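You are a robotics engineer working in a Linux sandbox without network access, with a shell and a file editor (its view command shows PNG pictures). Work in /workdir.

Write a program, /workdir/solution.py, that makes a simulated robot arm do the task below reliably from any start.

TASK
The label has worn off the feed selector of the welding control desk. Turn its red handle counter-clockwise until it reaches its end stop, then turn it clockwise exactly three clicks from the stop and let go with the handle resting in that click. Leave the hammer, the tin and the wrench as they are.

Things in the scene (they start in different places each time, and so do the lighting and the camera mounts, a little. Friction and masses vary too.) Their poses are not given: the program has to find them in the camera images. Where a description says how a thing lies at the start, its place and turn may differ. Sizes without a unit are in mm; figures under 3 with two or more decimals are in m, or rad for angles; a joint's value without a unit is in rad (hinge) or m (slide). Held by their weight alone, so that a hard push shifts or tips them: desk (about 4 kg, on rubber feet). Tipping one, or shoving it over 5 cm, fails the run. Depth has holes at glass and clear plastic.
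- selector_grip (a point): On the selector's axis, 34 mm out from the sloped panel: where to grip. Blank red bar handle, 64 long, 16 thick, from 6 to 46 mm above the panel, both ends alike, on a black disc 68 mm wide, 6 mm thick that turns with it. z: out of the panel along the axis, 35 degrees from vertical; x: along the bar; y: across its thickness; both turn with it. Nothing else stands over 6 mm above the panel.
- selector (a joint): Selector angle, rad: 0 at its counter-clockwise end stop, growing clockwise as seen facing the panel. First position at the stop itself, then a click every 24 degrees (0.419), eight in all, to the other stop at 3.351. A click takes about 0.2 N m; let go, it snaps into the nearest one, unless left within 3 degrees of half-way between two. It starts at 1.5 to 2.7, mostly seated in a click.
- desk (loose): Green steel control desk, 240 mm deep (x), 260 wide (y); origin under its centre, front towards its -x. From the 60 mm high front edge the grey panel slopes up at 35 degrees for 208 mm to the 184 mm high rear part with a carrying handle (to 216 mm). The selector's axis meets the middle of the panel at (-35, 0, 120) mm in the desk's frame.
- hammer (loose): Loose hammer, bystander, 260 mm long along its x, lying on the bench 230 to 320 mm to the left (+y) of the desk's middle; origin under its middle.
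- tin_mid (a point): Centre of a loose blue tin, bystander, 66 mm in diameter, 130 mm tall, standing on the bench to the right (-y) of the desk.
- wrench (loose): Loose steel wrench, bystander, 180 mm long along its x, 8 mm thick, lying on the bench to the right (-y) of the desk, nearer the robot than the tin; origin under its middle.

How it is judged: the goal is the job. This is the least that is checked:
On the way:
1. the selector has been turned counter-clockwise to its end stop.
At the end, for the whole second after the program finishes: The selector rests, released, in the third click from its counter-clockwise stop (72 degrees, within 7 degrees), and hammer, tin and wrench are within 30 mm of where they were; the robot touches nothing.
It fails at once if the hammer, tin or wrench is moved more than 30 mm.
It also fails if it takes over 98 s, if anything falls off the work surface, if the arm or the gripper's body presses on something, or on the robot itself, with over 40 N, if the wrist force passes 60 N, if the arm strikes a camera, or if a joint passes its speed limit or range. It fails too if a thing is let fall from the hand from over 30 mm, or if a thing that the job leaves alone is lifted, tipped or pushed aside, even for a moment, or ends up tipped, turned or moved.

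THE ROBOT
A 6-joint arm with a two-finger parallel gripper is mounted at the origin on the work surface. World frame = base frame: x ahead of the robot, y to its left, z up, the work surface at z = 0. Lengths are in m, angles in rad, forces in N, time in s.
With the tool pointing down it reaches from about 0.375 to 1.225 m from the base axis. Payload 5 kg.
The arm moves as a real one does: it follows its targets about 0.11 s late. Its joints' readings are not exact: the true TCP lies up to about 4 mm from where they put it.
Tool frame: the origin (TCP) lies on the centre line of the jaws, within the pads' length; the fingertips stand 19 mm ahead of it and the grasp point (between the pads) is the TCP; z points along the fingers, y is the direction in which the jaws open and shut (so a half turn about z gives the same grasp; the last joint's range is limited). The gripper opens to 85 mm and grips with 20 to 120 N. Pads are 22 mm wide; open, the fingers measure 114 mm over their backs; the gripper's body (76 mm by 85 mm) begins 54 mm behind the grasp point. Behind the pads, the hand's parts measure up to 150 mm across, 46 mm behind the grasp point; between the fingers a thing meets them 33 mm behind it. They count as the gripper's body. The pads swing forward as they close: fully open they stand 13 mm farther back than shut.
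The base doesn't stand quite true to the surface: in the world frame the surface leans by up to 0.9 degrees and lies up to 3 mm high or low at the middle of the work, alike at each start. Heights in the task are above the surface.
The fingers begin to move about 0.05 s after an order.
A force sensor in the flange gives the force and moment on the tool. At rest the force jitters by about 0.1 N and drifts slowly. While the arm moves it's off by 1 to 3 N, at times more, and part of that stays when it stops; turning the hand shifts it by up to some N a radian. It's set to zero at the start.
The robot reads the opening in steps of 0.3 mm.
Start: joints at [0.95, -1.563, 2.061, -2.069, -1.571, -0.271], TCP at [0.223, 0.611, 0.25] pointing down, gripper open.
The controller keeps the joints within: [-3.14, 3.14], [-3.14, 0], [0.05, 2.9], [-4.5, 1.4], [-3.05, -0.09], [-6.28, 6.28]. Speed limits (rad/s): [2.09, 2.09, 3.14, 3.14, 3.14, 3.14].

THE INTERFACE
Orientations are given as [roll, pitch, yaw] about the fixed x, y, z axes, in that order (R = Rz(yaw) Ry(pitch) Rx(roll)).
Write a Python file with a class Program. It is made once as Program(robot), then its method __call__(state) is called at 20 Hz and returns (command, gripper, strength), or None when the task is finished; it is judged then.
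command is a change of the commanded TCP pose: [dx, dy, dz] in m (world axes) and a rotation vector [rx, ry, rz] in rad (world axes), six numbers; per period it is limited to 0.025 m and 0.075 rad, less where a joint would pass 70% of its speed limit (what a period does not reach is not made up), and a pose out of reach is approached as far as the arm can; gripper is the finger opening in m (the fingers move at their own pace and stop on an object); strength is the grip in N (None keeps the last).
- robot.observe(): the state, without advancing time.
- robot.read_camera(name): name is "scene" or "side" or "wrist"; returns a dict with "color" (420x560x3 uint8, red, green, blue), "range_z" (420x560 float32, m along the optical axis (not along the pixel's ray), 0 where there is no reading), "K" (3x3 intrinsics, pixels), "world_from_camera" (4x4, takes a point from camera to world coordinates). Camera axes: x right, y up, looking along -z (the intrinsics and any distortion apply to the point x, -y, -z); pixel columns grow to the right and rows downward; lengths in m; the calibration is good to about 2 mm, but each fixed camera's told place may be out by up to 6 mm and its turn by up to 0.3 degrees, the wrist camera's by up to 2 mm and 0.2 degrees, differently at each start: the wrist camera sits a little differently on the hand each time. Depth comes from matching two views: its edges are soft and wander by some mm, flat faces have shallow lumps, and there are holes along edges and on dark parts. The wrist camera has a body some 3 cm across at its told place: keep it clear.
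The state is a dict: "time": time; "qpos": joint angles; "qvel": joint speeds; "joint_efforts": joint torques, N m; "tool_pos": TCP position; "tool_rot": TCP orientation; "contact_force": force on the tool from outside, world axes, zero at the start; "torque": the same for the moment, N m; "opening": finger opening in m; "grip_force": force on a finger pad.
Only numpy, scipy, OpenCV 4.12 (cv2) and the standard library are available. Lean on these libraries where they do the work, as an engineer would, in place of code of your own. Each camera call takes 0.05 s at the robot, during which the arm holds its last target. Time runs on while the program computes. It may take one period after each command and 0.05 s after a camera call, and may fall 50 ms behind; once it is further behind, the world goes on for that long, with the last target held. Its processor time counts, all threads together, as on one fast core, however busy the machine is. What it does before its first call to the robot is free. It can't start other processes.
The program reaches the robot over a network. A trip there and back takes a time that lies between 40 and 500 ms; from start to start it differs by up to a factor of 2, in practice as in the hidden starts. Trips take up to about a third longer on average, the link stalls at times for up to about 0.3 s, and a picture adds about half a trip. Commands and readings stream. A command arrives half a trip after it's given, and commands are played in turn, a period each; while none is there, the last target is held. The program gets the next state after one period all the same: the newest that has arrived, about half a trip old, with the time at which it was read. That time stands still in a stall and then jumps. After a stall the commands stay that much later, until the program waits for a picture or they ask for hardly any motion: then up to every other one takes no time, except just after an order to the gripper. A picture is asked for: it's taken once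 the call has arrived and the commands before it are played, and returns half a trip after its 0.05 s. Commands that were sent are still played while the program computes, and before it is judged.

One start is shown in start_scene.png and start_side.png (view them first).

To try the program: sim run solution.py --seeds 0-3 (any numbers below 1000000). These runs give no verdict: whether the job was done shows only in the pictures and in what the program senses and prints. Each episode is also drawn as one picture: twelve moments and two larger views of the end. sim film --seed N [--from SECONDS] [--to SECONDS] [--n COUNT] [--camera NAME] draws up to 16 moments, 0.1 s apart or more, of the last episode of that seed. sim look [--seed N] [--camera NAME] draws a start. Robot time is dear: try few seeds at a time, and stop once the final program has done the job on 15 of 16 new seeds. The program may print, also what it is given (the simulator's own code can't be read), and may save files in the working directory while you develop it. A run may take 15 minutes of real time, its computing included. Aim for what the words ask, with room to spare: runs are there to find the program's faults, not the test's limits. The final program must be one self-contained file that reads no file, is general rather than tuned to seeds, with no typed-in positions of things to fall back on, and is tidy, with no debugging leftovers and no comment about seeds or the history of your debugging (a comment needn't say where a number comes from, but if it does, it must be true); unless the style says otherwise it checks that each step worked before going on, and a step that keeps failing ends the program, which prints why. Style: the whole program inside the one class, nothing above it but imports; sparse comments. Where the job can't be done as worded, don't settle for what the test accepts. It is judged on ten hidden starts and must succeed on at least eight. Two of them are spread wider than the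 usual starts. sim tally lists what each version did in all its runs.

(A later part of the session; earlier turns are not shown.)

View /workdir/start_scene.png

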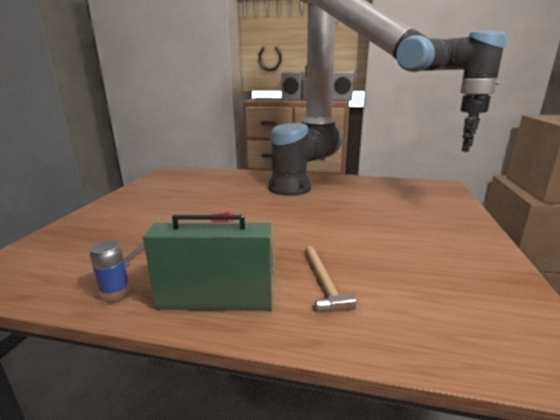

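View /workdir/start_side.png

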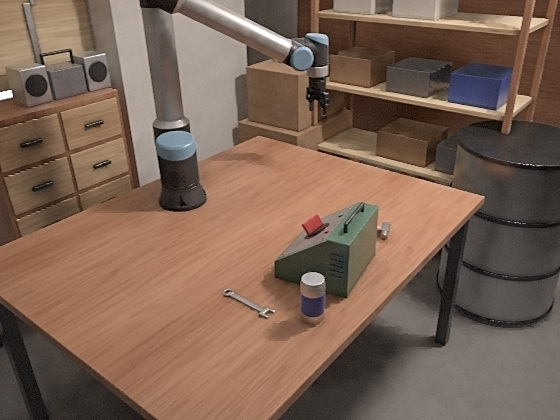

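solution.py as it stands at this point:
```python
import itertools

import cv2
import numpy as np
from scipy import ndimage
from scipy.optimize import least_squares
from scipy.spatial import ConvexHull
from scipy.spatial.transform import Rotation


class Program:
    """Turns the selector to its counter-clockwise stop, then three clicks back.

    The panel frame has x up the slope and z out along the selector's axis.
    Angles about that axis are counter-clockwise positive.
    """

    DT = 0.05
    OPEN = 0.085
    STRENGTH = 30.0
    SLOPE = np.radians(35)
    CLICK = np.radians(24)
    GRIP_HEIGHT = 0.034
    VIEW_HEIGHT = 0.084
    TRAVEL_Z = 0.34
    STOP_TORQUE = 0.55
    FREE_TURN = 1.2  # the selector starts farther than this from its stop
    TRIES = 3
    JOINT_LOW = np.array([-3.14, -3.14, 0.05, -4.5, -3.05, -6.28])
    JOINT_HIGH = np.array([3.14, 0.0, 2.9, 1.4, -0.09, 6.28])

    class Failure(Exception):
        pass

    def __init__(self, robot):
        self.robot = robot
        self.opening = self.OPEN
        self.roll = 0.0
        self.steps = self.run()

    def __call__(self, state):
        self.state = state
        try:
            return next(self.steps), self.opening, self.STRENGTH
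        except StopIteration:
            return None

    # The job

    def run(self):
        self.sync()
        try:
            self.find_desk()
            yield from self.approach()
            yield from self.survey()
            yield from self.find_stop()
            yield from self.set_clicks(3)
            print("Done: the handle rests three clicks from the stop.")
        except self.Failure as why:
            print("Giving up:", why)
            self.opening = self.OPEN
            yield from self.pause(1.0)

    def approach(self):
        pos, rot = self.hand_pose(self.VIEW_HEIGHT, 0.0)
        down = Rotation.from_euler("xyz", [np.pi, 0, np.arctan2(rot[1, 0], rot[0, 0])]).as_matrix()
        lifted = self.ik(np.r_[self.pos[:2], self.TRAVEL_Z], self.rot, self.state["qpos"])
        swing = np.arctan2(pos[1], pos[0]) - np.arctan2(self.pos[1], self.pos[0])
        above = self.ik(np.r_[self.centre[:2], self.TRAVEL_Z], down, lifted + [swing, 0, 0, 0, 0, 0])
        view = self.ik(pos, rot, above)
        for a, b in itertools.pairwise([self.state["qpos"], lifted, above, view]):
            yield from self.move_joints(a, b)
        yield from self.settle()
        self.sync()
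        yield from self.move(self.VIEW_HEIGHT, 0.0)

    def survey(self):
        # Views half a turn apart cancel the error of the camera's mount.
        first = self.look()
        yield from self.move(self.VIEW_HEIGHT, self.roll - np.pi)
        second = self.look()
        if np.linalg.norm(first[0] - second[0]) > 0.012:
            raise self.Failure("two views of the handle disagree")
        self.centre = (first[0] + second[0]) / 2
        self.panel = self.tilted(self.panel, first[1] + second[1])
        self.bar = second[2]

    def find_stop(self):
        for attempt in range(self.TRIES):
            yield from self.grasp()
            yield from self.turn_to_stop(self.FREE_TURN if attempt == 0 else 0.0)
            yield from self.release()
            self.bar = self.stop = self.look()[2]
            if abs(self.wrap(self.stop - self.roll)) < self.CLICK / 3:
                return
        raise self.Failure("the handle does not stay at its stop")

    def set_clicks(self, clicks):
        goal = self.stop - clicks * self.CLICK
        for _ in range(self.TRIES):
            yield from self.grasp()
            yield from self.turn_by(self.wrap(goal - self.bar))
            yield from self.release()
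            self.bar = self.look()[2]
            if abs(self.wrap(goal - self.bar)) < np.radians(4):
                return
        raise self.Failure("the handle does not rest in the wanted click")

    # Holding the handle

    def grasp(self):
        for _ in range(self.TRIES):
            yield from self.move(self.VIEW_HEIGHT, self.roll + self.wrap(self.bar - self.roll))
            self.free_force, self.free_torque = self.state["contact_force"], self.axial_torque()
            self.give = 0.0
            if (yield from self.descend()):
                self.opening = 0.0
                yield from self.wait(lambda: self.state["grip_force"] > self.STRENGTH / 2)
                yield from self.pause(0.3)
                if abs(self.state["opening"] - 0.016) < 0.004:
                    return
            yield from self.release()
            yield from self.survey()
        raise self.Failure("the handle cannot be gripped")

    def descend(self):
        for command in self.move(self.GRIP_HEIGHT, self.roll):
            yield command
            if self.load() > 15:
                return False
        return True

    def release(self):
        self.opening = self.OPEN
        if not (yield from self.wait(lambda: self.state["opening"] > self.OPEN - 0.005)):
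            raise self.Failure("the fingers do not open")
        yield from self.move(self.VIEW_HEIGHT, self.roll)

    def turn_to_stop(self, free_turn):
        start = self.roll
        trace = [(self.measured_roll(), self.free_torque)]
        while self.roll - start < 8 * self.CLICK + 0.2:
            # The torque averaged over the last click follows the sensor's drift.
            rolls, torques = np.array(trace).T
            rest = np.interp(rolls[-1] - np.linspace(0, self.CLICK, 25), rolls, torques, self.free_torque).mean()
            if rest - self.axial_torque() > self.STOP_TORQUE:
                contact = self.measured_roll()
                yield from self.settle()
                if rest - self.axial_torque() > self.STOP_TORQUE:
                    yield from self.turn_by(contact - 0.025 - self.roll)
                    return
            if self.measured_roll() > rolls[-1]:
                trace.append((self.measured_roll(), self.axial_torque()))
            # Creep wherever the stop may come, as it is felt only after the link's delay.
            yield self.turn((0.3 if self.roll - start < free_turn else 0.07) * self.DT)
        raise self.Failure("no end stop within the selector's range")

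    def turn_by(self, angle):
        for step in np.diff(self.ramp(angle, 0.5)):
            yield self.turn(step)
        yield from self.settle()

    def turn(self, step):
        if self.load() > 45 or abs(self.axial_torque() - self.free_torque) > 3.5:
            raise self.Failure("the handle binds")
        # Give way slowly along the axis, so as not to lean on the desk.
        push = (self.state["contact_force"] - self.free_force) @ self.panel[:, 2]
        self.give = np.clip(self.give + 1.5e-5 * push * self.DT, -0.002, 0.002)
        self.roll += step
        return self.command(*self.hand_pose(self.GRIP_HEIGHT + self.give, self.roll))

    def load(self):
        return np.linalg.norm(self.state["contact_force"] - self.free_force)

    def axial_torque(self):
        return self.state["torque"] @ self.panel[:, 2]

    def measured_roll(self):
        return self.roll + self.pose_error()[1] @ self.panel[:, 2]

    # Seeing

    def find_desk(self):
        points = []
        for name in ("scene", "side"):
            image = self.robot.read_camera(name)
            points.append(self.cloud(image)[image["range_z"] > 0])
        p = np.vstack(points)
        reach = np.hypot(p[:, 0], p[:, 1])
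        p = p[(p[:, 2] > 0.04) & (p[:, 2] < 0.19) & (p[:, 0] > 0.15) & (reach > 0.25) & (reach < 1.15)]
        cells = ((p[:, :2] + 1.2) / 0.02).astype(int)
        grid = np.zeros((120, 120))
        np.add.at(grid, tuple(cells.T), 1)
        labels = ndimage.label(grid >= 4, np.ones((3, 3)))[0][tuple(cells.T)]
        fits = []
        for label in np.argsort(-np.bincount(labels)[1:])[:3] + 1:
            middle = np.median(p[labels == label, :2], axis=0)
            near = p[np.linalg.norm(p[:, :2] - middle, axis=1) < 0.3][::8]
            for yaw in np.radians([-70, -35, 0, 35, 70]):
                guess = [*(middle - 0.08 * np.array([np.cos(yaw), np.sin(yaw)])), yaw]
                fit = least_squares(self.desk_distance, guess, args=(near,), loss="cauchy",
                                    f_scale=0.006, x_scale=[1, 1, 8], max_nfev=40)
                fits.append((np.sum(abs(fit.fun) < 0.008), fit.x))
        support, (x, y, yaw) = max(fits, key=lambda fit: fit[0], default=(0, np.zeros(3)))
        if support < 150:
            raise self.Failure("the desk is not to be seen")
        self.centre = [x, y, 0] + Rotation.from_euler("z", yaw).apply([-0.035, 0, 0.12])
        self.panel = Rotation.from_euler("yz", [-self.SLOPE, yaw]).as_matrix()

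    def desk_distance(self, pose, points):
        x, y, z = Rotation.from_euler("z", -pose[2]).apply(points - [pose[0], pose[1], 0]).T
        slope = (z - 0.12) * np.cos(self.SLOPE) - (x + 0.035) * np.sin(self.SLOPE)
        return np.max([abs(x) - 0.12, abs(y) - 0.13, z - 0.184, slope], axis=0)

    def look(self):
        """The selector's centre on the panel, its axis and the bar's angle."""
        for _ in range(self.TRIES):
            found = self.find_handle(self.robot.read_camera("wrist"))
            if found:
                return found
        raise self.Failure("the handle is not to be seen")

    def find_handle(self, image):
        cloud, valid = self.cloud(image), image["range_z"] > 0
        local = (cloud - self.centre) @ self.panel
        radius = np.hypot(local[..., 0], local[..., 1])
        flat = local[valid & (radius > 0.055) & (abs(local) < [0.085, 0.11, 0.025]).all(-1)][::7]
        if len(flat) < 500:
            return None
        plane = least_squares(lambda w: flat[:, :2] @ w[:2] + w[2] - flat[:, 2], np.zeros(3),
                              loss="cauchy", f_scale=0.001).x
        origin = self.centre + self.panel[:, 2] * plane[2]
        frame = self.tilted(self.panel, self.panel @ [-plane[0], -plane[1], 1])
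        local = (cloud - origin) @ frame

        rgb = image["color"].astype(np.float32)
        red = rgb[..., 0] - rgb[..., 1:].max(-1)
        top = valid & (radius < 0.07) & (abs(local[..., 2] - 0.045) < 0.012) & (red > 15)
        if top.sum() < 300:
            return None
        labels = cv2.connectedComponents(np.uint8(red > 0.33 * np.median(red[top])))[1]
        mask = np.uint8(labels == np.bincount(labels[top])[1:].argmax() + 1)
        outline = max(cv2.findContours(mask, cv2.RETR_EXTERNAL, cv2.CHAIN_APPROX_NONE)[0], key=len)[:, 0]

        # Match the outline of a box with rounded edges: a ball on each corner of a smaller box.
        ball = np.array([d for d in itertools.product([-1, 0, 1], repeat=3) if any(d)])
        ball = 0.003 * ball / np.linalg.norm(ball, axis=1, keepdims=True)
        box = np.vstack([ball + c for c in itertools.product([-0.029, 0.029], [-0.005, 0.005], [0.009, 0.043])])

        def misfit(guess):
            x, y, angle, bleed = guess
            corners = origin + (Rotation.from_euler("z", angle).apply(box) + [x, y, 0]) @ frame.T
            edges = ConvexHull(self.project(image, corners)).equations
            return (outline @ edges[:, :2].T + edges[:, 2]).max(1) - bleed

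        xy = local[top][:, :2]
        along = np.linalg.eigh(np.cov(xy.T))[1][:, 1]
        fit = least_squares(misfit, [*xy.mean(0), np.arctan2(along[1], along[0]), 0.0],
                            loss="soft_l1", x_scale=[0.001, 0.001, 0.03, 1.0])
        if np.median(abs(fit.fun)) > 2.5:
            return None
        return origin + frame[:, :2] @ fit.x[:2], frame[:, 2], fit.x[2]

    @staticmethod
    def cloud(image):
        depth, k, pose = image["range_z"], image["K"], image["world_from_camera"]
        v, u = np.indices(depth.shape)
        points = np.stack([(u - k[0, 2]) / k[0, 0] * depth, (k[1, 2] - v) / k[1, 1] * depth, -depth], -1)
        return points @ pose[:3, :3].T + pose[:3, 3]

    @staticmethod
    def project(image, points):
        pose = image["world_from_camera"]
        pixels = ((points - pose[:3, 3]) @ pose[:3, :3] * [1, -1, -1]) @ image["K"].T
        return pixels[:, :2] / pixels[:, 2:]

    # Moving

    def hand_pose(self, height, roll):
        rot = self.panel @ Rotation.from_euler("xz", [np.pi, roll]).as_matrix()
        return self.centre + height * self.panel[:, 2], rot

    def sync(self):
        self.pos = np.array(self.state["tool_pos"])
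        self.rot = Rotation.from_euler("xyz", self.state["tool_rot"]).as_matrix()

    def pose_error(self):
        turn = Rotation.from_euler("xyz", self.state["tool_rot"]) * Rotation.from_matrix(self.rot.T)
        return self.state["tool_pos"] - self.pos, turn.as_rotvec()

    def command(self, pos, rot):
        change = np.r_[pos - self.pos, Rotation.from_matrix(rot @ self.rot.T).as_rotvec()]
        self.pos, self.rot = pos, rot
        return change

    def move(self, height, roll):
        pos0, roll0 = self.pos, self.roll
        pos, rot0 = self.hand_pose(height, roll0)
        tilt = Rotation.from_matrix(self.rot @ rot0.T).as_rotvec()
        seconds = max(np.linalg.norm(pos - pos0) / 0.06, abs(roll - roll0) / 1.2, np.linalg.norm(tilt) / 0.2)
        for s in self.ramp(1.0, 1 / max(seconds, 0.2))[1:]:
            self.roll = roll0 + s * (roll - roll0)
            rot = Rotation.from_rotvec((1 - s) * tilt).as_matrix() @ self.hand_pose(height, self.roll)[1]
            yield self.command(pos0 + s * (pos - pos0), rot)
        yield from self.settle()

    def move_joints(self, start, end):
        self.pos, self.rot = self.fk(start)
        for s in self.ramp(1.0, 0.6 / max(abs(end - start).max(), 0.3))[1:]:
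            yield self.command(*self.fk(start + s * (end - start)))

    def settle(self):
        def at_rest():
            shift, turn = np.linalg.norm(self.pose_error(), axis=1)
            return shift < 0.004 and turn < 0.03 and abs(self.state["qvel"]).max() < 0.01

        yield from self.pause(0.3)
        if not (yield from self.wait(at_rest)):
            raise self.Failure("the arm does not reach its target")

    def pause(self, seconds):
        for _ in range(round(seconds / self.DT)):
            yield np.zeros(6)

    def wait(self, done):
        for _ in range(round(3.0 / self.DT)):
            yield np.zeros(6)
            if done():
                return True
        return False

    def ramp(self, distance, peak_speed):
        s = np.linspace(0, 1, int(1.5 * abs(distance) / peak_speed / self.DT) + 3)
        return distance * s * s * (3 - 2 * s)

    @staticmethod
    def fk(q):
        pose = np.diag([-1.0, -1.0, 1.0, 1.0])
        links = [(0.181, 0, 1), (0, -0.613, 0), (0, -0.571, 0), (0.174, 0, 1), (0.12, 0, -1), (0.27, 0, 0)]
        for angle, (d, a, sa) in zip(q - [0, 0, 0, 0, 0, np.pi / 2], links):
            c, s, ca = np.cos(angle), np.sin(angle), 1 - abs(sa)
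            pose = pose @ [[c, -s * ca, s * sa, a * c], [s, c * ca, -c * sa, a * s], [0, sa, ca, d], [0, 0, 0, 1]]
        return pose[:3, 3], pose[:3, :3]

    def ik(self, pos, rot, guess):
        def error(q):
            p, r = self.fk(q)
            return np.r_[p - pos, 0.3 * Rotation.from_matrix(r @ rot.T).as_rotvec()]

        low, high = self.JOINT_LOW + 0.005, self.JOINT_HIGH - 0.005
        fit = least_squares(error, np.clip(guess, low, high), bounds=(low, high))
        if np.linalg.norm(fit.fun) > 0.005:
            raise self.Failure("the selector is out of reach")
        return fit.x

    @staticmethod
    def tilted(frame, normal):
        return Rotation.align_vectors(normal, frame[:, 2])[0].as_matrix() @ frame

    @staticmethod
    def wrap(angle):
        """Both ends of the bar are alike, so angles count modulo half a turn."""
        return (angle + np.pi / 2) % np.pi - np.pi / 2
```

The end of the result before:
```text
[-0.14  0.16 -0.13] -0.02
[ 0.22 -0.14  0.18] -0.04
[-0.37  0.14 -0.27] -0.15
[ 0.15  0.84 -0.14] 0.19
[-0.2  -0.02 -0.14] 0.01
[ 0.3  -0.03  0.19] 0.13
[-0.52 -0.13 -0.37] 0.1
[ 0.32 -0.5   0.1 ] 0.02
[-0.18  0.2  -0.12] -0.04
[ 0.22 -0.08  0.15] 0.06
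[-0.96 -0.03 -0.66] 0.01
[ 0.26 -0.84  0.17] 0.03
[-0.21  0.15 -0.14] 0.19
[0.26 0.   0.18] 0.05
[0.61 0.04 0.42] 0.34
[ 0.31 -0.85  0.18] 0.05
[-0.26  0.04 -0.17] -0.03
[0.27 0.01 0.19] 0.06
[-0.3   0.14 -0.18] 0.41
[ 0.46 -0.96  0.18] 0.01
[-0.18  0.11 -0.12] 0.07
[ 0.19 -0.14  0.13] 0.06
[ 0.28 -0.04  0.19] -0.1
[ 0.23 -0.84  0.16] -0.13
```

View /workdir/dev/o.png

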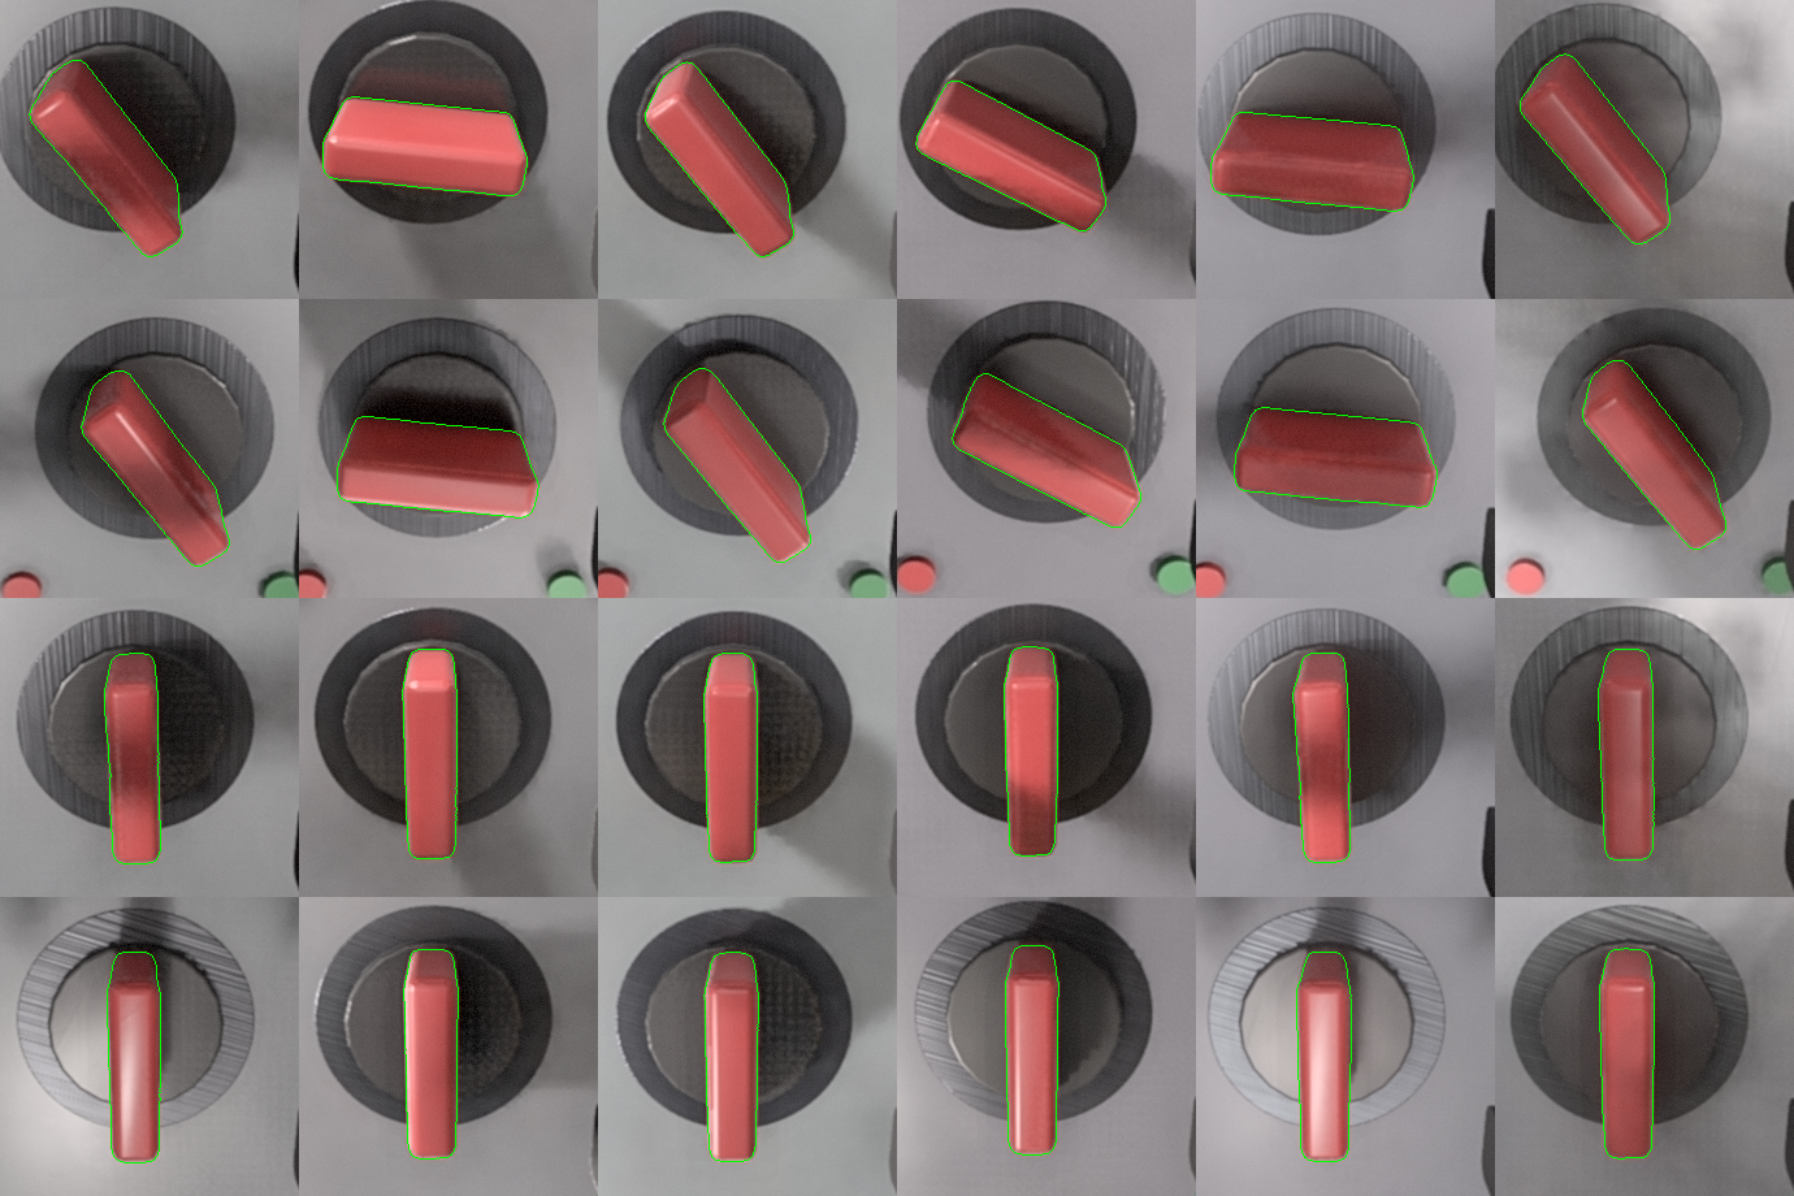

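```bash
cd /workdir; python3 - <<'E'
s=open('solution.py').read()
s=s.replace("first = self.look()","first = yield from self.look()").replace("second = self.look()","second = yield from self.look()")
s=s.replace('''            yield from self.turn_to_stop(self.FREE_TURN if attempt == 0 else 0.0)
            yield from self.release()
            self.bar = self.stop = self.look()[2]
            if abs(self.wrap(self.stop - self.roll)) < self.CLICK / 3:
                return
''','''            start = self.roll
            yield from self.turn_to_stop(self.FREE_TURN if attempt == 0 else 0.0)
            felt = self.roll
            yield from self.release()
            self.bar = self.stop = (yield from self.look())[2]
            if abs(self.wrap(self.stop - felt)) < self.CLICK / 3:
                print(f"End stop reached after {np.degrees(felt - start):.1f} degrees.")
                return
''')
s=s.replace('''            self.bar = self.look()[2]
            if abs(self.wrap(goal - self.bar)) < np.radians(4):
''','''            self.bar = (yield from self.look())[2]
            if abs(self.wrap(goal - self.bar)) < np.radians(4):
                print(f"Done: the handle rests {np.degrees(self.wrap(self.stop - self.bar)):.1f} degrees from the stop.")
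''')
s=s.replace('''            print("Done: the handle rests three clicks from the stop.")
''','')
s=s.replace('''                return found
''','''                return found
            # Another viewpoint gets round glare.
            yield from self.move(self.VIEW_HEIGHT, self.roll + np.copysign(0.6, -self.roll))
''')
open('solution.py','w').write(s)
E
cat solution.py; sim run solution.py --seeds 100-103
```

```text
import itertools

import cv2
import numpy as np
from scipy import ndimage
from scipy.optimize import least_squares
from scipy.spatial import ConvexHull
from scipy.spatial.transform import Rotation


class Program:
    """Turns the selector to its counter-clockwise stop, then three clicks back.

    The panel frame has x up the slope and z out along the selector's axis.
    Angles about that axis are counter-clockwise positive.
    """

    DT = 0.05
    OPEN = 0.085
    STRENGTH = 30.0
    SLOPE = np.radians(35)
    CLICK = np.radians(24)
    GRIP_HEIGHT = 0.034
    VIEW_HEIGHT = 0.084
    TRAVEL_Z = 0.34
    STOP_TORQUE = 0.55
    FREE_TURN = 1.2  # the selector starts farther than this from its stop
    TRIES = 3
    JOINT_LOW = np.array([-3.14, -3.14, 0.05, -4.5, -3.05, -6.28])
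    JOINT_HIGH = np.array([3.14, 0.0, 2.9, 1.4, -0.09, 6.28])

    class Failure(Exception):
        pass

    def __init__(self, robot):
        self.robot = robot
        self.opening = self.OPEN
        self.roll = 0.0
        self.steps = self.run()

    def __call__(self, state):
        self.state = state
        try:
            return next(self.steps), self.opening, self.STRENGTH
        except StopIteration:
            return None

    # The job

    def run(self):
        self.sync()
        try:
            self.find_desk()
            yield from self.approach()
            yield from self.survey()
            yield from self.find_stop()
            yield from self.set_clicks(3)
        except self.Failure as why:
            print("Giving up:", why)
            self.opening = self.OPEN
            yield from self.pause(1.0)

    def approach(self):
        pos, rot = self.hand_pose(self.VIEW_HEIGHT, 0.0)
        down = Rotation.from_euler("xyz", [np.pi, 0, np.arctan2(rot[1, 0], rot[0, 0])]).as_matrix()
        lifted = self.ik(np.r_[self.pos[:2], self.TRAVEL_Z], self.rot, self.state["qpos"])
        swing = np.arctan2(pos[1], pos[0]) - np.arctan2(self.pos[1], self.pos[0])
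        above = self.ik(np.r_[self.centre[:2], self.TRAVEL_Z], down, lifted + [swing, 0, 0, 0, 0, 0])
        view = self.ik(pos, rot, above)
        for a, b in itertools.pairwise([self.state["qpos"], lifted, above, view]):
            yield from self.move_joints(a, b)
        yield from self.settle()
        self.sync()
        yield from self.move(self.VIEW_HEIGHT, 0.0)

    def survey(self):
        # Views half a turn apart cancel the error of the camera's mount.
        first = yield from self.look()
        yield from self.move(self.VIEW_HEIGHT, self.roll - np.pi)
        second = yield from self.look()
        if np.linalg.norm(first[0] - second[0]) > 0.012:
            raise self.Failure("two views of the handle disagree")
        self.centre = (first[0] + second[0]) / 2
        self.panel = self.tilted(self.panel, first[1] + second[1])
        self.bar = second[2]

    def find_stop(self):
        for attempt in range(self.TRIES):
            yield from self.grasp()
            start = self.roll
            yield from self.turn_to_stop(self.FREE_TURN if attempt == 0 else 0.0)
            felt = self.roll
            yield from self.release()
            self.bar = self.stop = (yield from self.look())[2]
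            if abs(self.wrap(self.stop - felt)) < self.CLICK / 3:
                print(f"End stop reached after {np.degrees(felt - start):.1f} degrees.")
                return
        raise self.Failure("the handle does not stay at its stop")

    def set_clicks(self, clicks):
        goal = self.stop - clicks * self.CLICK
        for _ in range(self.TRIES):
            yield from self.grasp()
            yield from self.turn_by(self.wrap(goal - self.bar))
            yield from self.release()
            self.bar = (yield from self.look())[2]
            if abs(self.wrap(goal - self.bar)) < np.radians(4):
                print(f"Done: the handle rests {np.degrees(self.wrap(self.stop - self.bar)):.1f} degrees from the stop.")
                return
        raise self.Failure("the handle does not rest in the wanted click")

    # Holding the handle

    def grasp(self):
        for _ in range(self.TRIES):
            yield from self.move(self.VIEW_HEIGHT, self.roll + self.wrap(self.bar - self.roll))
            self.free_force, self.free_torque = self.state["contact_force"], self.axial_torque()
            self.give = 0.0
            if (yield from self.descend()):
                self.opening = 0.0
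                yield from self.wait(lambda: self.state["grip_force"] > self.STRENGTH / 2)
                yield from self.pause(0.3)
                if abs(self.state["opening"] - 0.016) < 0.004:
                    return
            yield from self.release()
            yield from self.survey()
        raise self.Failure("the handle cannot be gripped")

    def descend(self):
        for command in self.move(self.GRIP_HEIGHT, self.roll):
            yield command
            if self.load() > 15:
                return False
        return True

    def release(self):
        self.opening = self.OPEN
        if not (yield from self.wait(lambda: self.state["opening"] > self.OPEN - 0.005)):
            raise self.Failure("the fingers do not open")
        yield from self.move(self.VIEW_HEIGHT, self.roll)

    def turn_to_stop(self, free_turn):
        start = self.roll
        trace = [(self.measured_roll(), self.free_torque)]
        while self.roll - start < 8 * self.CLICK + 0.2:
            # The torque averaged over the last click follows the sensor's drift.
            rolls, torques = np.array(trace).T
            rest = np.interp(rolls[-1] - np.linspace(0, self.CLICK, 25), rolls, torques, self.free_torque).mean()
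            if rest - self.axial_torque() > self.STOP_TORQUE:
                contact = self.measured_roll()
                yield from self.settle()
                if rest - self.axial_torque() > self.STOP_TORQUE:
                    yield from self.turn_by(contact - 0.025 - self.roll)
                    return
            if self.measured_roll() > rolls[-1]:
                trace.append((self.measured_roll(), self.axial_torque()))
            # Creep wherever the stop may come, as it is felt only after the link's delay.
            yield self.turn((0.3 if self.roll - start < free_turn else 0.07) * self.DT)
        raise self.Failure("no end stop within the selector's range")

    def turn_by(self, angle):
        for step in np.diff(self.ramp(angle, 0.5)):
            yield self.turn(step)
        yield from self.settle()

    def turn(self, step):
        if self.load() > 45 or abs(self.axial_torque() - self.free_torque) > 3.5:
            raise self.Failure("the handle binds")
        # Give way slowly along the axis, so as not to lean on the desk.
        push = (self.state["contact_force"] - self.free_force) @ self.panel[:, 2]
        self.give = np.clip(self.give + 1.5e-5 * push * self.DT, -0.002, 0.002)
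        self.roll += step
        return self.command(*self.hand_pose(self.GRIP_HEIGHT + self.give, self.roll))

    def load(self):
        return np.linalg.norm(self.state["contact_force"] - self.free_force)

    def axial_torque(self):
        return self.state["torque"] @ self.panel[:, 2]

    def measured_roll(self):
        return self.roll + self.pose_error()[1] @ self.panel[:, 2]

    # Seeing

    def find_desk(self):
        points = []
        for name in ("scene", "side"):
            image = self.robot.read_camera(name)
            points.append(self.cloud(image)[image["range_z"] > 0])
        p = np.vstack(points)
        reach = np.hypot(p[:, 0], p[:, 1])
        p = p[(p[:, 2] > 0.04) & (p[:, 2] < 0.19) & (p[:, 0] > 0.15) & (reach > 0.25) & (reach < 1.15)]
        cells = ((p[:, :2] + 1.2) / 0.02).astype(int)
        grid = np.zeros((120, 120))
        np.add.at(grid, tuple(cells.T), 1)
        labels = ndimage.label(grid >= 4, np.ones((3, 3)))[0][tuple(cells.T)]
        fits = []
        for label in np.argsort(-np.bincount(labels)[1:])[:3] + 1:
            middle = np.median(p[labels == label, :2], axis=0)
            near = p[np.linalg.norm(p[:, :2] - middle, axis=1) < 0.3][::8]
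            for yaw in np.radians([-70, -35, 0, 35, 70]):
                guess = [*(middle - 0.08 * np.array([np.cos(yaw), np.sin(yaw)])), yaw]
                fit = least_squares(self.desk_distance, guess, args=(near,), loss="cauchy",
                                    f_scale=0.006, x_scale=[1, 1, 8], max_nfev=40)
                fits.append((np.sum(abs(fit.fun) < 0.008), fit.x))
        support, (x, y, yaw) = max(fits, key=lambda fit: fit[0], default=(0, np.zeros(3)))
        if support < 150:
            raise self.Failure("the desk is not to be seen")
        self.centre = [x, y, 0] + Rotation.from_euler("z", yaw).apply([-0.035, 0, 0.12])
        self.panel = Rotation.from_euler("yz", [-self.SLOPE, yaw]).as_matrix()

    def desk_distance(self, pose, points):
        x, y, z = Rotation.from_euler("z", -pose[2]).apply(points - [pose[0], pose[1], 0]).T
        slope = (z - 0.12) * np.cos(self.SLOPE) - (x + 0.035) * np.sin(self.SLOPE)
        return np.max([abs(x) - 0.12, abs(y) - 0.13, z - 0.184, slope], axis=0)

    def look(self):
        """The selector's centre on the panel, its axis and the bar's angle."""
        for _ in range(self.TRIES):
            found = self.find_handle(self.robot.read_camera("wrist"))
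            if found:
                return found
            # Another viewpoint gets round glare.
            yield from self.move(self.VIEW_HEIGHT, self.roll + np.copysign(0.6, -self.roll))
        raise self.Failure("the handle is not to be seen")

    def find_handle(self, image):
        cloud, valid = self.cloud(image), image["range_z"] > 0
        local = (cloud - self.centre) @ self.panel
        radius = np.hypot(local[..., 0], local[..., 1])
        flat = local[valid & (radius > 0.055) & (abs(local) < [0.085, 0.11, 0.025]).all(-1)][::7]
        if len(flat) < 500:
            return None
        plane = least_squares(lambda w: flat[:, :2] @ w[:2] + w[2] - flat[:, 2], np.zeros(3),
                              loss="cauchy", f_scale=0.001).x
        origin = self.centre + self.panel[:, 2] * plane[2]
        frame = self.tilted(self.panel, self.panel @ [-plane[0], -plane[1], 1])
        local = (cloud - origin) @ frame

        rgb = image["color"].astype(np.float32)
        red = rgb[..., 0] - rgb[..., 1:].max(-1)
        top = valid & (radius < 0.07) & (abs(local[..., 2] - 0.045) < 0.012) & (red > 15)
        if top.sum() < 300:
            return None
        labels = cv2.connectedComponents(np.uint8(red > 0.33 * np.median(red[top])))[1]
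        mask = np.uint8(labels == np.bincount(labels[top])[1:].argmax() + 1)
        outline = max(cv2.findContours(mask, cv2.RETR_EXTERNAL, cv2.CHAIN_APPROX_NONE)[0], key=len)[:, 0]

        # Match the outline of a box with rounded edges: a ball on each corner of a smaller box.
        ball = np.array([d for d in itertools.product([-1, 0, 1], repeat=3) if any(d)])
        ball = 0.003 * ball / np.linalg.norm(ball, axis=1, keepdims=True)
        box = np.vstack([ball + c for c in itertools.product([-0.029, 0.029], [-0.005, 0.005], [0.009, 0.043])])

        def misfit(guess):
            x, y, angle, bleed = guess
            corners = origin + (Rotation.from_euler("z", angle).apply(box) + [x, y, 0]) @ frame.T
            edges = ConvexHull(self.project(image, corners)).equations
            return (outline @ edges[:, :2].T + edges[:, 2]).max(1) - bleed

        xy = local[top][:, :2]
        along = np.linalg.eigh(np.cov(xy.T))[1][:, 1]
        fit = least_squares(misfit, [*xy.mean(0), np.arctan2(along[1], along[0]), 0.0],
                            loss="soft_l1", x_scale=[0.001, 0.001, 0.03, 1.0])
        if np.median(abs(fit.fun)) > 2.5:
            return None
        return origin + frame[:, :2] @ fit.x[:2], frame[:, 2], fit.x[2]

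    @staticmethod
    def cloud(image):
        depth, k, pose = image["range_z"], image["K"], image["world_from_camera"]
        v, u = np.indices(depth.shape)
        points = np.stack([(u - k[0, 2]) / k[0, 0] * depth, (k[1, 2] - v) / k[1, 1] * depth, -depth], -1)
        return points @ pose[:3, :3].T + pose[:3, 3]

    @staticmethod
    def project(image, points):
        pose = image["world_from_camera"]
        pixels = ((points - pose[:3, 3]) @ pose[:3, :3] * [1, -1, -1]) @ image["K"].T
        return pixels[:, :2] / pixels[:, 2:]

    # Moving

    def hand_pose(self, height, roll):
        rot = self.panel @ Rotation.from_euler("xz", [np.pi, roll]).as_matrix()
        return self.centre + height * self.panel[:, 2], rot

    def sync(self):
        self.pos = np.array(self.state["tool_pos"])
        self.rot = Rotation.from_euler("xyz", self.state["tool_rot"]).as_matrix()

    def pose_error(self):
        turn = Rotation.from_euler("xyz", self.state["tool_rot"]) * Rotation.from_matrix(self.rot.T)
        return self.state["tool_pos"] - self.pos, turn.as_rotvec()

    def command(self, pos, rot):
        change = np.r_[pos - self.pos, Rotation.from_matrix(rot @ self.rot.T).as_rotvec()]
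        self.pos, self.rot = pos, rot
        return change

    def move(self, height, roll):
        pos0, roll0 = self.pos, self.roll
        pos, rot0 = self.hand_pose(height, roll0)
        tilt = Rotation.from_matrix(self.rot @ rot0.T).as_rotvec()
        seconds = max(np.linalg.norm(pos - pos0) / 0.06, abs(roll - roll0) / 1.2, np.linalg.norm(tilt) / 0.2)
        for s in self.ramp(1.0, 1 / max(seconds, 0.2))[1:]:
            self.roll = roll0 + s * (roll - roll0)
            rot = Rotation.from_rotvec((1 - s) * tilt).as_matrix() @ self.hand_pose(height, self.roll)[1]
            yield self.command(pos0 + s * (pos - pos0), rot)
        yield from self.settle()

    def move_joints(self, start, end):
        self.pos, self.rot = self.fk(start)
        for s in self.ramp(1.0, 0.6 / max(abs(end - start).max(), 0.3))[1:]:
            yield self.command(*self.fk(start + s * (end - start)))

    def settle(self):
        def at_rest():
            shift, turn = np.linalg.norm(self.pose_error(), axis=1)
            return shift < 0.004 and turn < 0.03 and abs(self.state["qvel"]).max() < 0.01

        yield from self.pause(0.3)
        if not (yield from self.wait(at_rest)):
            raise self.Failure("the arm does not reach its target")

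    def pause(self, seconds):
        for _ in range(round(seconds / self.DT)):
            yield np.zeros(6)

    def wait(self, done):
        for _ in range(round(3.0 / self.DT)):
            yield np.zeros(6)
            if done():
                return True
        return False

    def ramp(self, distance, peak_speed):
        s = np.linspace(0, 1, int(1.5 * abs(distance) / peak_speed / self.DT) + 3)
        return distance * s * s * (3 - 2 * s)

    @staticmethod
    def fk(q):
        pose = np.diag([-1.0, -1.0, 1.0, 1.0])
        links = [(0.181, 0, 1), (0, -0.613, 0), (0, -0.571, 0), (0.174, 0, 1), (0.12, 0, -1), (0.27, 0, 0)]
        for angle, (d, a, sa) in zip(q - [0, 0, 0, 0, 0, np.pi / 2], links):
            c, s, ca = np.cos(angle), np.sin(angle), 1 - abs(sa)
            pose = pose @ [[c, -s * ca, s * sa, a * c], [s, c * ca, -c * sa, a * s], [0, sa, ca, d], [0, 0, 0, 1]]
        return pose[:3, 3], pose[:3, :3]

    def ik(self, pos, rot, guess):
        def error(q):
            p, r = self.fk(q)
            return np.r_[p - pos, 0.3 * Rotation.from_matrix(r @ rot.T).as_rotvec()]

        low, high = self.JOINT_LOW + 0.005, self.JOINT_HIGH - 0.005
        fit = least_squares(error, np.clip(guess, low, high), bounds=(low, high))
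        if np.linalg.norm(fit.fun) > 0.005:
            raise self.Failure("the selector is out of reach")
        return fit.x

    @staticmethod
    def tilted(frame, normal):
        return Rotation.align_vectors(normal, frame[:, 2])[0].as_matrix() @ frame

    @staticmethod
    def wrap(angle):
        """Both ends of the bar are alike, so angles count modulo half a turn."""
        return (angle + np.pi / 2) % np.pi - np.pi / 2
seed 100: ran (56.53 s, 0.13 s of it while the program computed)
  peaks (forces smoothed over 0.04 s; joint_speed as a share of its limit): {'wrist_N': 6.09, 'joint_speed': 0.37}
  printed:
    End stop reached after 143.8 degrees.
    Done: the handle rests 71.9 degrees from the stop.
seed 101: ran (53.24 s, 0.06 s of it while the program computed)
  peaks (forces smoothed over 0.04 s; joint_speed as a share of its limit): {'wrist_N': 4.1, 'joint_speed': 0.37}
  printed:
    End stop reached after 119.7 degrees.
    Done: the handle rests 71.6 degrees from the stop.
seed 102: ran (57.09 s, 0.07 s of it while the program computed)
  peaks (forces smoothed over 0.04 s; joint_speed as a share of its limit): {'wrist_N': 4.4, 'joint_speed': 0.37}
  printed:
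    End stop reached after 143.8 degrees.
    Done: the handle rests 72.0 degrees from the stop.
seed 103: ran (46.88 s, 0.12 s of it while the program computed)
  peaks (forces smoothed over 0.04 s; joint_speed as a share of its limit): {'wrist_N': 8.79, 'joint_speed': 0.37}
  printed:
    End stop reached after 95.9 degrees.
    Done: the handle rests 71.9 degrees from the stop.
seed 100 drawn, picture: /workdir/pics/film_17_100.png
seed 101 drawn, picture: /workdir/pics/film_17_101.png
seed 102 drawn, picture: /workdir/pics/film_17_102.png
seed 103 drawn, picture: /workdir/pics/film_17_103.png
4 run
```

```bash
cd /workdir; sed -i 's/self.move(self.VIEW_HEIGHT, self.roll - np.pi)/self.move(self.VIEW_HEIGHT, self.roll - np.copysign(np.pi, self.roll))/; s/self.roll + np.copysign(0.6, -self.roll)/self.roll - np.copysign(0.6, self.roll)/' solution.py
cat > dev/p.py <<'E'
import sys,numpy as np,itertools;sys.path[:0]=['.']
from solution import *
q0=np.array([0.95,-1.563,2.061,-2.069,-1.571,-0.271])
H=np.array([[0,y,z] for y in(-.057,.057) for z in(.006,-.03)]+[[0,-.075,-.046],[0,.075,-.046],[.1,0,-.11]])
for r in(.44,.46,.48,.5,.6,.75,.85):
  bad=0;cl=1;q3=0;q2=0;n=0;q6=[]
  for az,dy in itertools.product(np.radians([-35,-15,0,15,35]),np.radians([-45,-20,0,20,45])):
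    p=Program(None);p.state={'qpos':q0};p.pos,p.rot=p.fk(q0);x,y,yaw=r*np.cos(az),r*np.sin(az),az+dy
    p.centre=[x,y,0]+Rotation.from_euler('z',yaw).apply([-.035,0,.12]);p.panel=Rotation.from_euler('yz',[-p.SLOPE,yaw]).as_matrix()
    seg=[];p.move_joints=lambda a,b:seg.append((a,b)) or ();p.settle=lambda:();p.sync=lambda:0;p.move=lambda *a:();n+=1
    try:
        list(p.approach());g=p.ik(*p.hand_pose(.034,0),seg[-1][1])
    except p.Failure: bad+=1;continue
    for a,b in seg:
        for s in np.linspace(0,1,25):
            t,R=p.fk(a+s*(b-a));P=t+H@R.T;cl=min(cl,p.desk_distance([x,y,yaw],P).min())
    q3=max(q3,g[2]);q2=min(q2,seg[-1][1][1]);q6.append(g[5])
  print(r,'unreachable',bad,n,'clear %.3f q3 %.2f q2 %.2f q6 %.1f..%.1f'%(cl,q3,q2,min(q6),max(q6)))
E
python3 dev/p.py; sim run solution.py --seeds 200-207
```

```text
0.44 unreachable 5 25 clear 0.077 q3 2.89 q2 -2.63 q6 -1.9..0.6
0.46 unreachable 0 25 clear 0.077 q3 2.89 q2 -2.61 q6 -1.8..0.6
0.48 unreachable 0 25 clear 0.077 q3 2.87 q2 -2.43 q6 -1.7..0.6
0.5 unreachable 0 25 clear 0.077 q3 2.84 q2 -2.29 q6 -1.7..0.6
0.6 unreachable 0 25 clear 0.074 q3 2.67 q2 -1.87 q6 -1.5..0.6
0.75 unreachable 0 25 clear 0.074 q3 2.40 q2 -1.53 q6 -1.3..0.6
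0.85 unreachable 0 25 clear 0.075 q3 2.21 q2 -1.37 q6 -1.2..0.7
seed 200: ran (45.32 s, 0.07 s of it while the program computed)
  peaks (forces smoothed over 0.04 s; joint_speed as a share of its limit): {'wrist_N': 8.48, 'joint_speed': 0.37}
  printed:
    End stop reached after 95.8 degrees.
    Done: the handle rests 72.0 degrees from the stop.
seed 201: ran (46.2 s, 0.12 s of it while the program computed)
  peaks (forces smoothed over 0.04 s; joint_speed as a share of its limit): {'wrist_N': 3.47, 'joint_speed': 0.37}
  printed:
    End stop reached after 95.9 degrees.
    Done: the handle rests 71.8 degrees from the stop.
seed 202: ran (45.91 s, 0.08 s of it while the program computed)
  peaks (forces smoothed over 0.04 s; joint_speed as a share of its limit): {'wrist_N': 15.36, 'joint_speed': 0.37}
  printed:
    End stop reached after 95.7 degrees.
    Done: the handle rests 72.1 degrees from the stop.
seed 203: ran (53.72 s)
  peaks (forces smoothed over 0.04 s; joint_speed as a share of its limit): {'wrist_N': 3.89, 'joint_speed': 0.37}
  printed:
    End stop reached after 119.4 degrees.
    Done: the handle rests 72.4 degrees from the stop.
seed 204: ran (50.44 s, 0.09 s of it while the program computed)
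  peaks (forces smoothed over 0.04 s; joint_speed as a share of its limit): {'wrist_N': 5.03, 'joint_speed': 0.37}
  printed:
    End stop reached after 119.8 degrees.
    Done: the handle rests 71.9 degrees from the stop.
seed 205: ran (54.15 s, 0.12 s of it while the program computed)
  peaks (forces smoothed over 0.04 s; joint_speed as a share of its limit): {'wrist_N': 7.83, 'joint_speed': 0.37}
  printed:
    End stop reached after 120.1 degrees.
    Done: the handle rests 71.9 degrees from the stop.
seed 206: ran (57.28 s)
  peaks (forces smoothed over 0.04 s; joint_speed as a share of its limit): {'wrist_N': 4.5, 'joint_speed': 0.37}
  printed:
    End stop reached after 143.5 degrees.
    Done: the handle rests 72.2 degrees from the stop.
seed 207: ran (46.38 s, 0.1 s of it while the program computed)
  peaks (forces smoothed over 0.04 s; joint_speed as a share of its limit): {'wrist_N': 5.98, 'joint_speed': 0.37}
  printed:
    End stop reached after 95.4 degrees.
    Done: the handle rests 72.2 degrees from the stop.
seed 200 drawn, picture: /workdir/pics/film_25_200.png
seed 201 drawn, picture: /workdir/pics/film_25_201.png
seed 202 drawn, picture: /workdir/pics/film_25_202.png
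seed 203 drawn, picture: /workdir/pics/film_25_203.png
seed 204 drawn, picture: /workdir/pics/film_25_204.png
seed 205 drawn, picture: /workdir/pics/film_25_205.png
seed 206 drawn, picture: /workdir/pics/film_25_206.png
seed 207 drawn, picture: /workdir/pics/film_25_207.png
8 run
```

```bash
cd /workdir; sim run solution.py --seeds 208-215; sim tally; python3 - <<'E'
import cv2,glob,numpy as np
T=[]
for s in range(200,216):
    a=cv2.imread(sorted(glob.glob('pics/film_*_%d.png'%s))[-1])
    t=np.hstack([np.vstack([a[:225,:300],a[450:675,900:]]),a[675:,:600]]);t=cv2.resize(t,None,fx=.56,fy=.56);cv2.putText(t,str(s),(200,40),0,.7,(0,255,255),2);T.append(t)
cv2.imwrite('dev/o.png',np.vstack([np.hstack(T[i:i+4]) for i in range(0,16,4)]))
E
```

View /workdir/dev/o.png

```text
seed 208: ran (57.56 s, 0.12 s of it while the program computed)
  peaks (forces smoothed over 0.04 s; joint_speed as a share of its limit): {'wrist_N': 5.17, 'joint_speed': 0.37}
  printed:
    End stop reached after 143.6 degrees.
    Done: the handle rests 72.2 degrees from the stop.
seed 209: ran (56.53 s, 0.08 s of it while the program computed)
  peaks (forces smoothed over 0.04 s; joint_speed as a share of its limit): {'wrist_N': 4.14, 'joint_speed': 0.37}
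  printed:
    End stop reached after 143.8 degrees.
    Done: the handle rests 72.0 degrees from the stop.
seed 210: ran (59.15 s, 0.06 s of it while the program computed)
  peaks (forces smoothed over 0.04 s; joint_speed as a share of its limit): {'wrist_N': 4.43, 'joint_speed': 0.37}
  printed:
    End stop reached after 143.8 degrees.
    Done: the handle rests 72.0 degrees from the stop.
seed 211: ran (59.88 s, 0.12 s of it while the program computed)
  peaks (forces smoothed over 0.04 s; joint_speed as a share of its limit): {'wrist_N': 8.68, 'joint_speed': 0.37}
  printed:
    End stop reached after 143.6 degrees.
    Done: the handle rests 72.1 degrees from the stop.
seed 212: ran (51.36 s, 0.06 s of it while the program computed)
  peaks (forces smoothed over 0.04 s; joint_speed as a share of its limit): {'wrist_N': 13.2, 'joint_speed': 0.37}
  printed:
    End stop reached after 119.7 degrees.
    Done: the handle rests 72.1 degrees from the stop.
seed 213: ran (50.34 s, 0.12 s of it while the program computed)
  peaks (forces smoothed over 0.04 s; joint_speed as a share of its limit): {'wrist_N': 5.63, 'joint_speed': 0.37}
  printed:
    End stop reached after 119.8 degrees.
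    Done: the handle rests 71.8 degrees from the stop.
seed 214: ran (44.8 s)
  peaks (forces smoothed over 0.04 s; joint_speed as a share of its limit): {'wrist_N': 10.24, 'joint_speed': 0.37}
  printed:
    End stop reached after 95.6 degrees.
    Done: the handle rests 71.9 degrees from the stop.
seed 215: ran (59.41 s, 0.07 s of it while the program computed)
  peaks (forces smoothed over 0.04 s; joint_speed as a share of its limit): {'wrist_N': 8.75, 'joint_speed': 0.37}
  printed:
    End stop reached after 144.0 degrees.
    Done: the handle rests 71.8 degrees from the stop.
seed 208 drawn, picture: /workdir/pics/film_33_208.png
seed 209 drawn, picture: /workdir/pics/film_33_209.png
seed 210 drawn, picture: /workdir/pics/film_33_210.png
seed 211 drawn, picture: /workdir/pics/film_33_211.png
seed 212 drawn, picture: /workdir/pics/film_33_212.png
seed 213 drawn, picture: /workdir/pics/film_33_213.png
seed 214 drawn, picture: /workdir/pics/film_33_214.png
seed 215 drawn, picture: /workdir/pics/film_33_215.png
8 run
version 1, dev/grab.py: 4 runs, on seeds 0-3; peak wrist force 0 N, highest fall 0 mm, largest shift of a thing to be left alone 0 mm
version 2, dev/look.py: 3 runs, on seeds 0-2; peak wrist force 3 N, highest fall 0 mm, largest shift of a thing to be left alone 0 mm
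version 3, dev/logged.py: 2 runs, on seeds 0-1; peak wrist force 20 N, highest fall 0 mm, largest shift of a thing to be left alone 0 mm
version 4, dev/logged.py: 4 runs, on seeds 2-5; peak wrist force 19 N, highest fall 0 mm, largest shift of a thing to be left alone 0 mm
version 5, solution.py: 4 runs, on seeds 100-103; peak wrist force 9 N, highest fall 0 mm, largest shift of a thing to be left alone 0 mm
version 6, solution.py as it stands: 16 runs, on seeds 200-215; peak wrist force 15 N, highest fall 0 mm, largest shift of a thing to be left alone 0 mm
```

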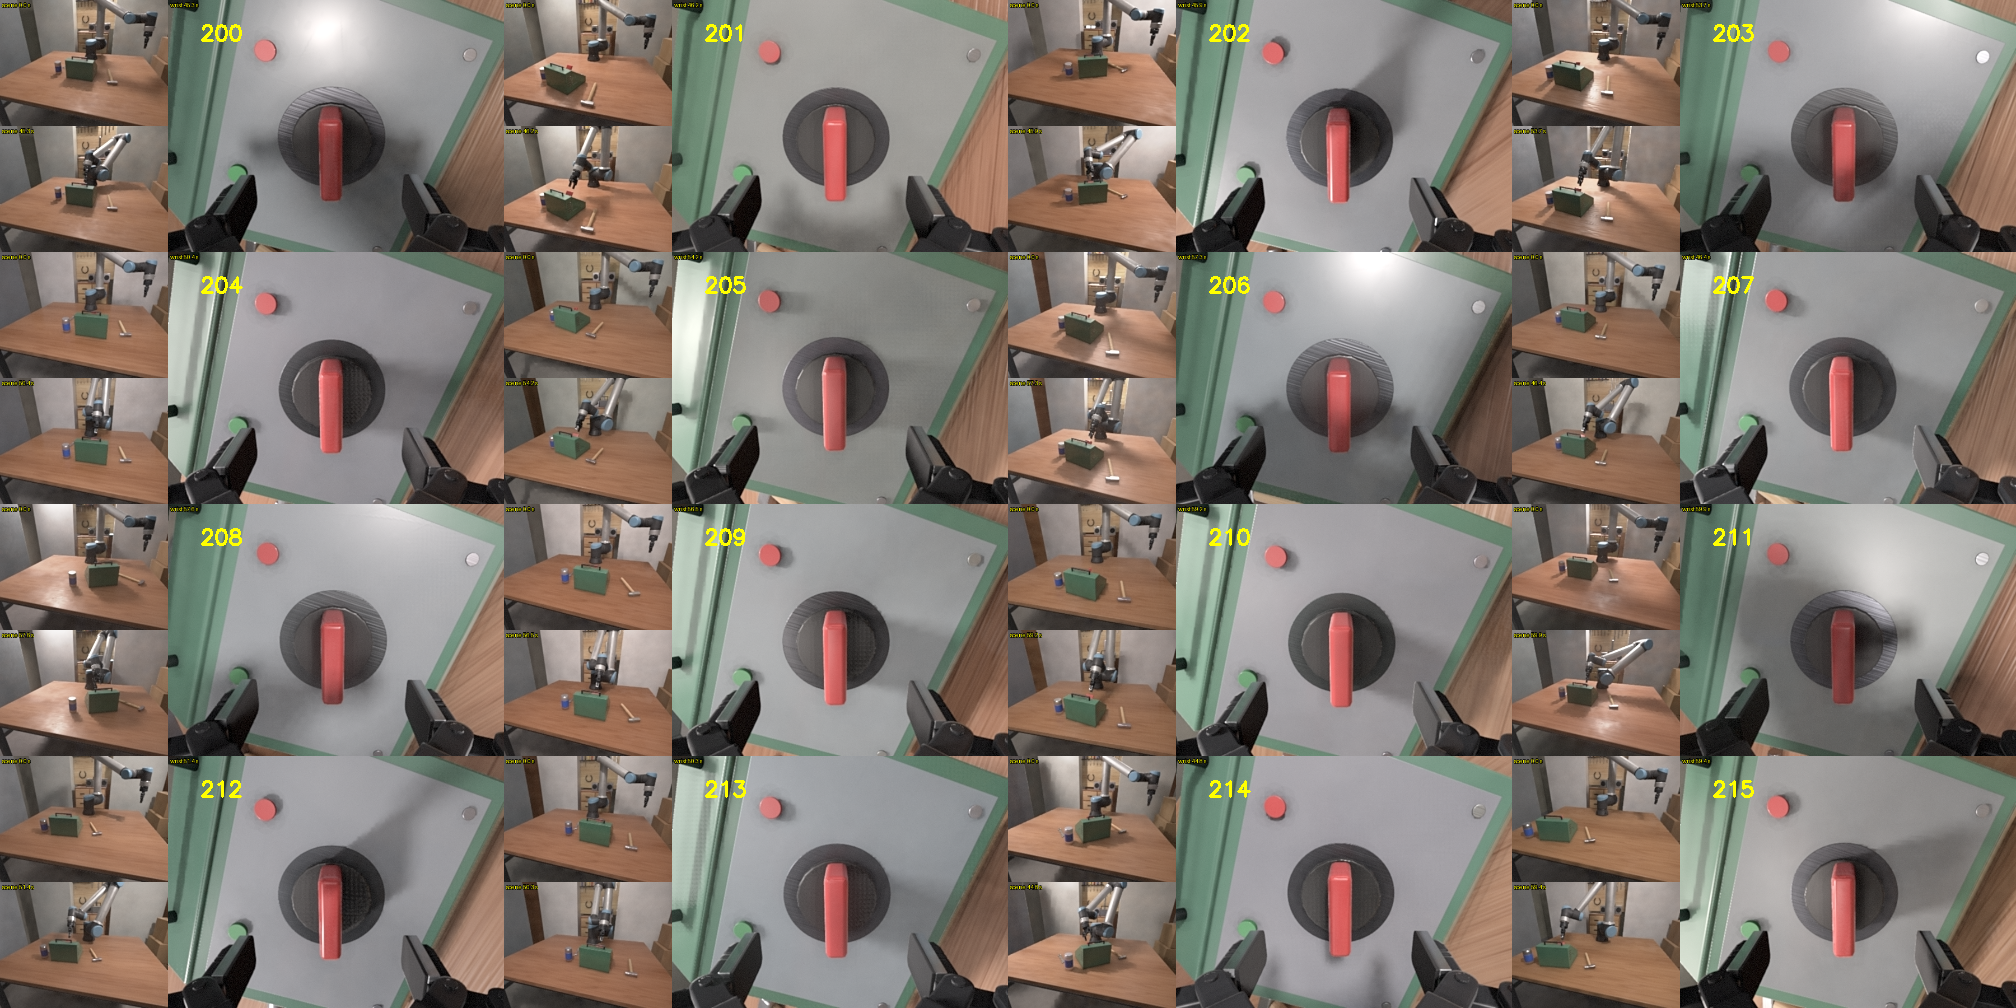

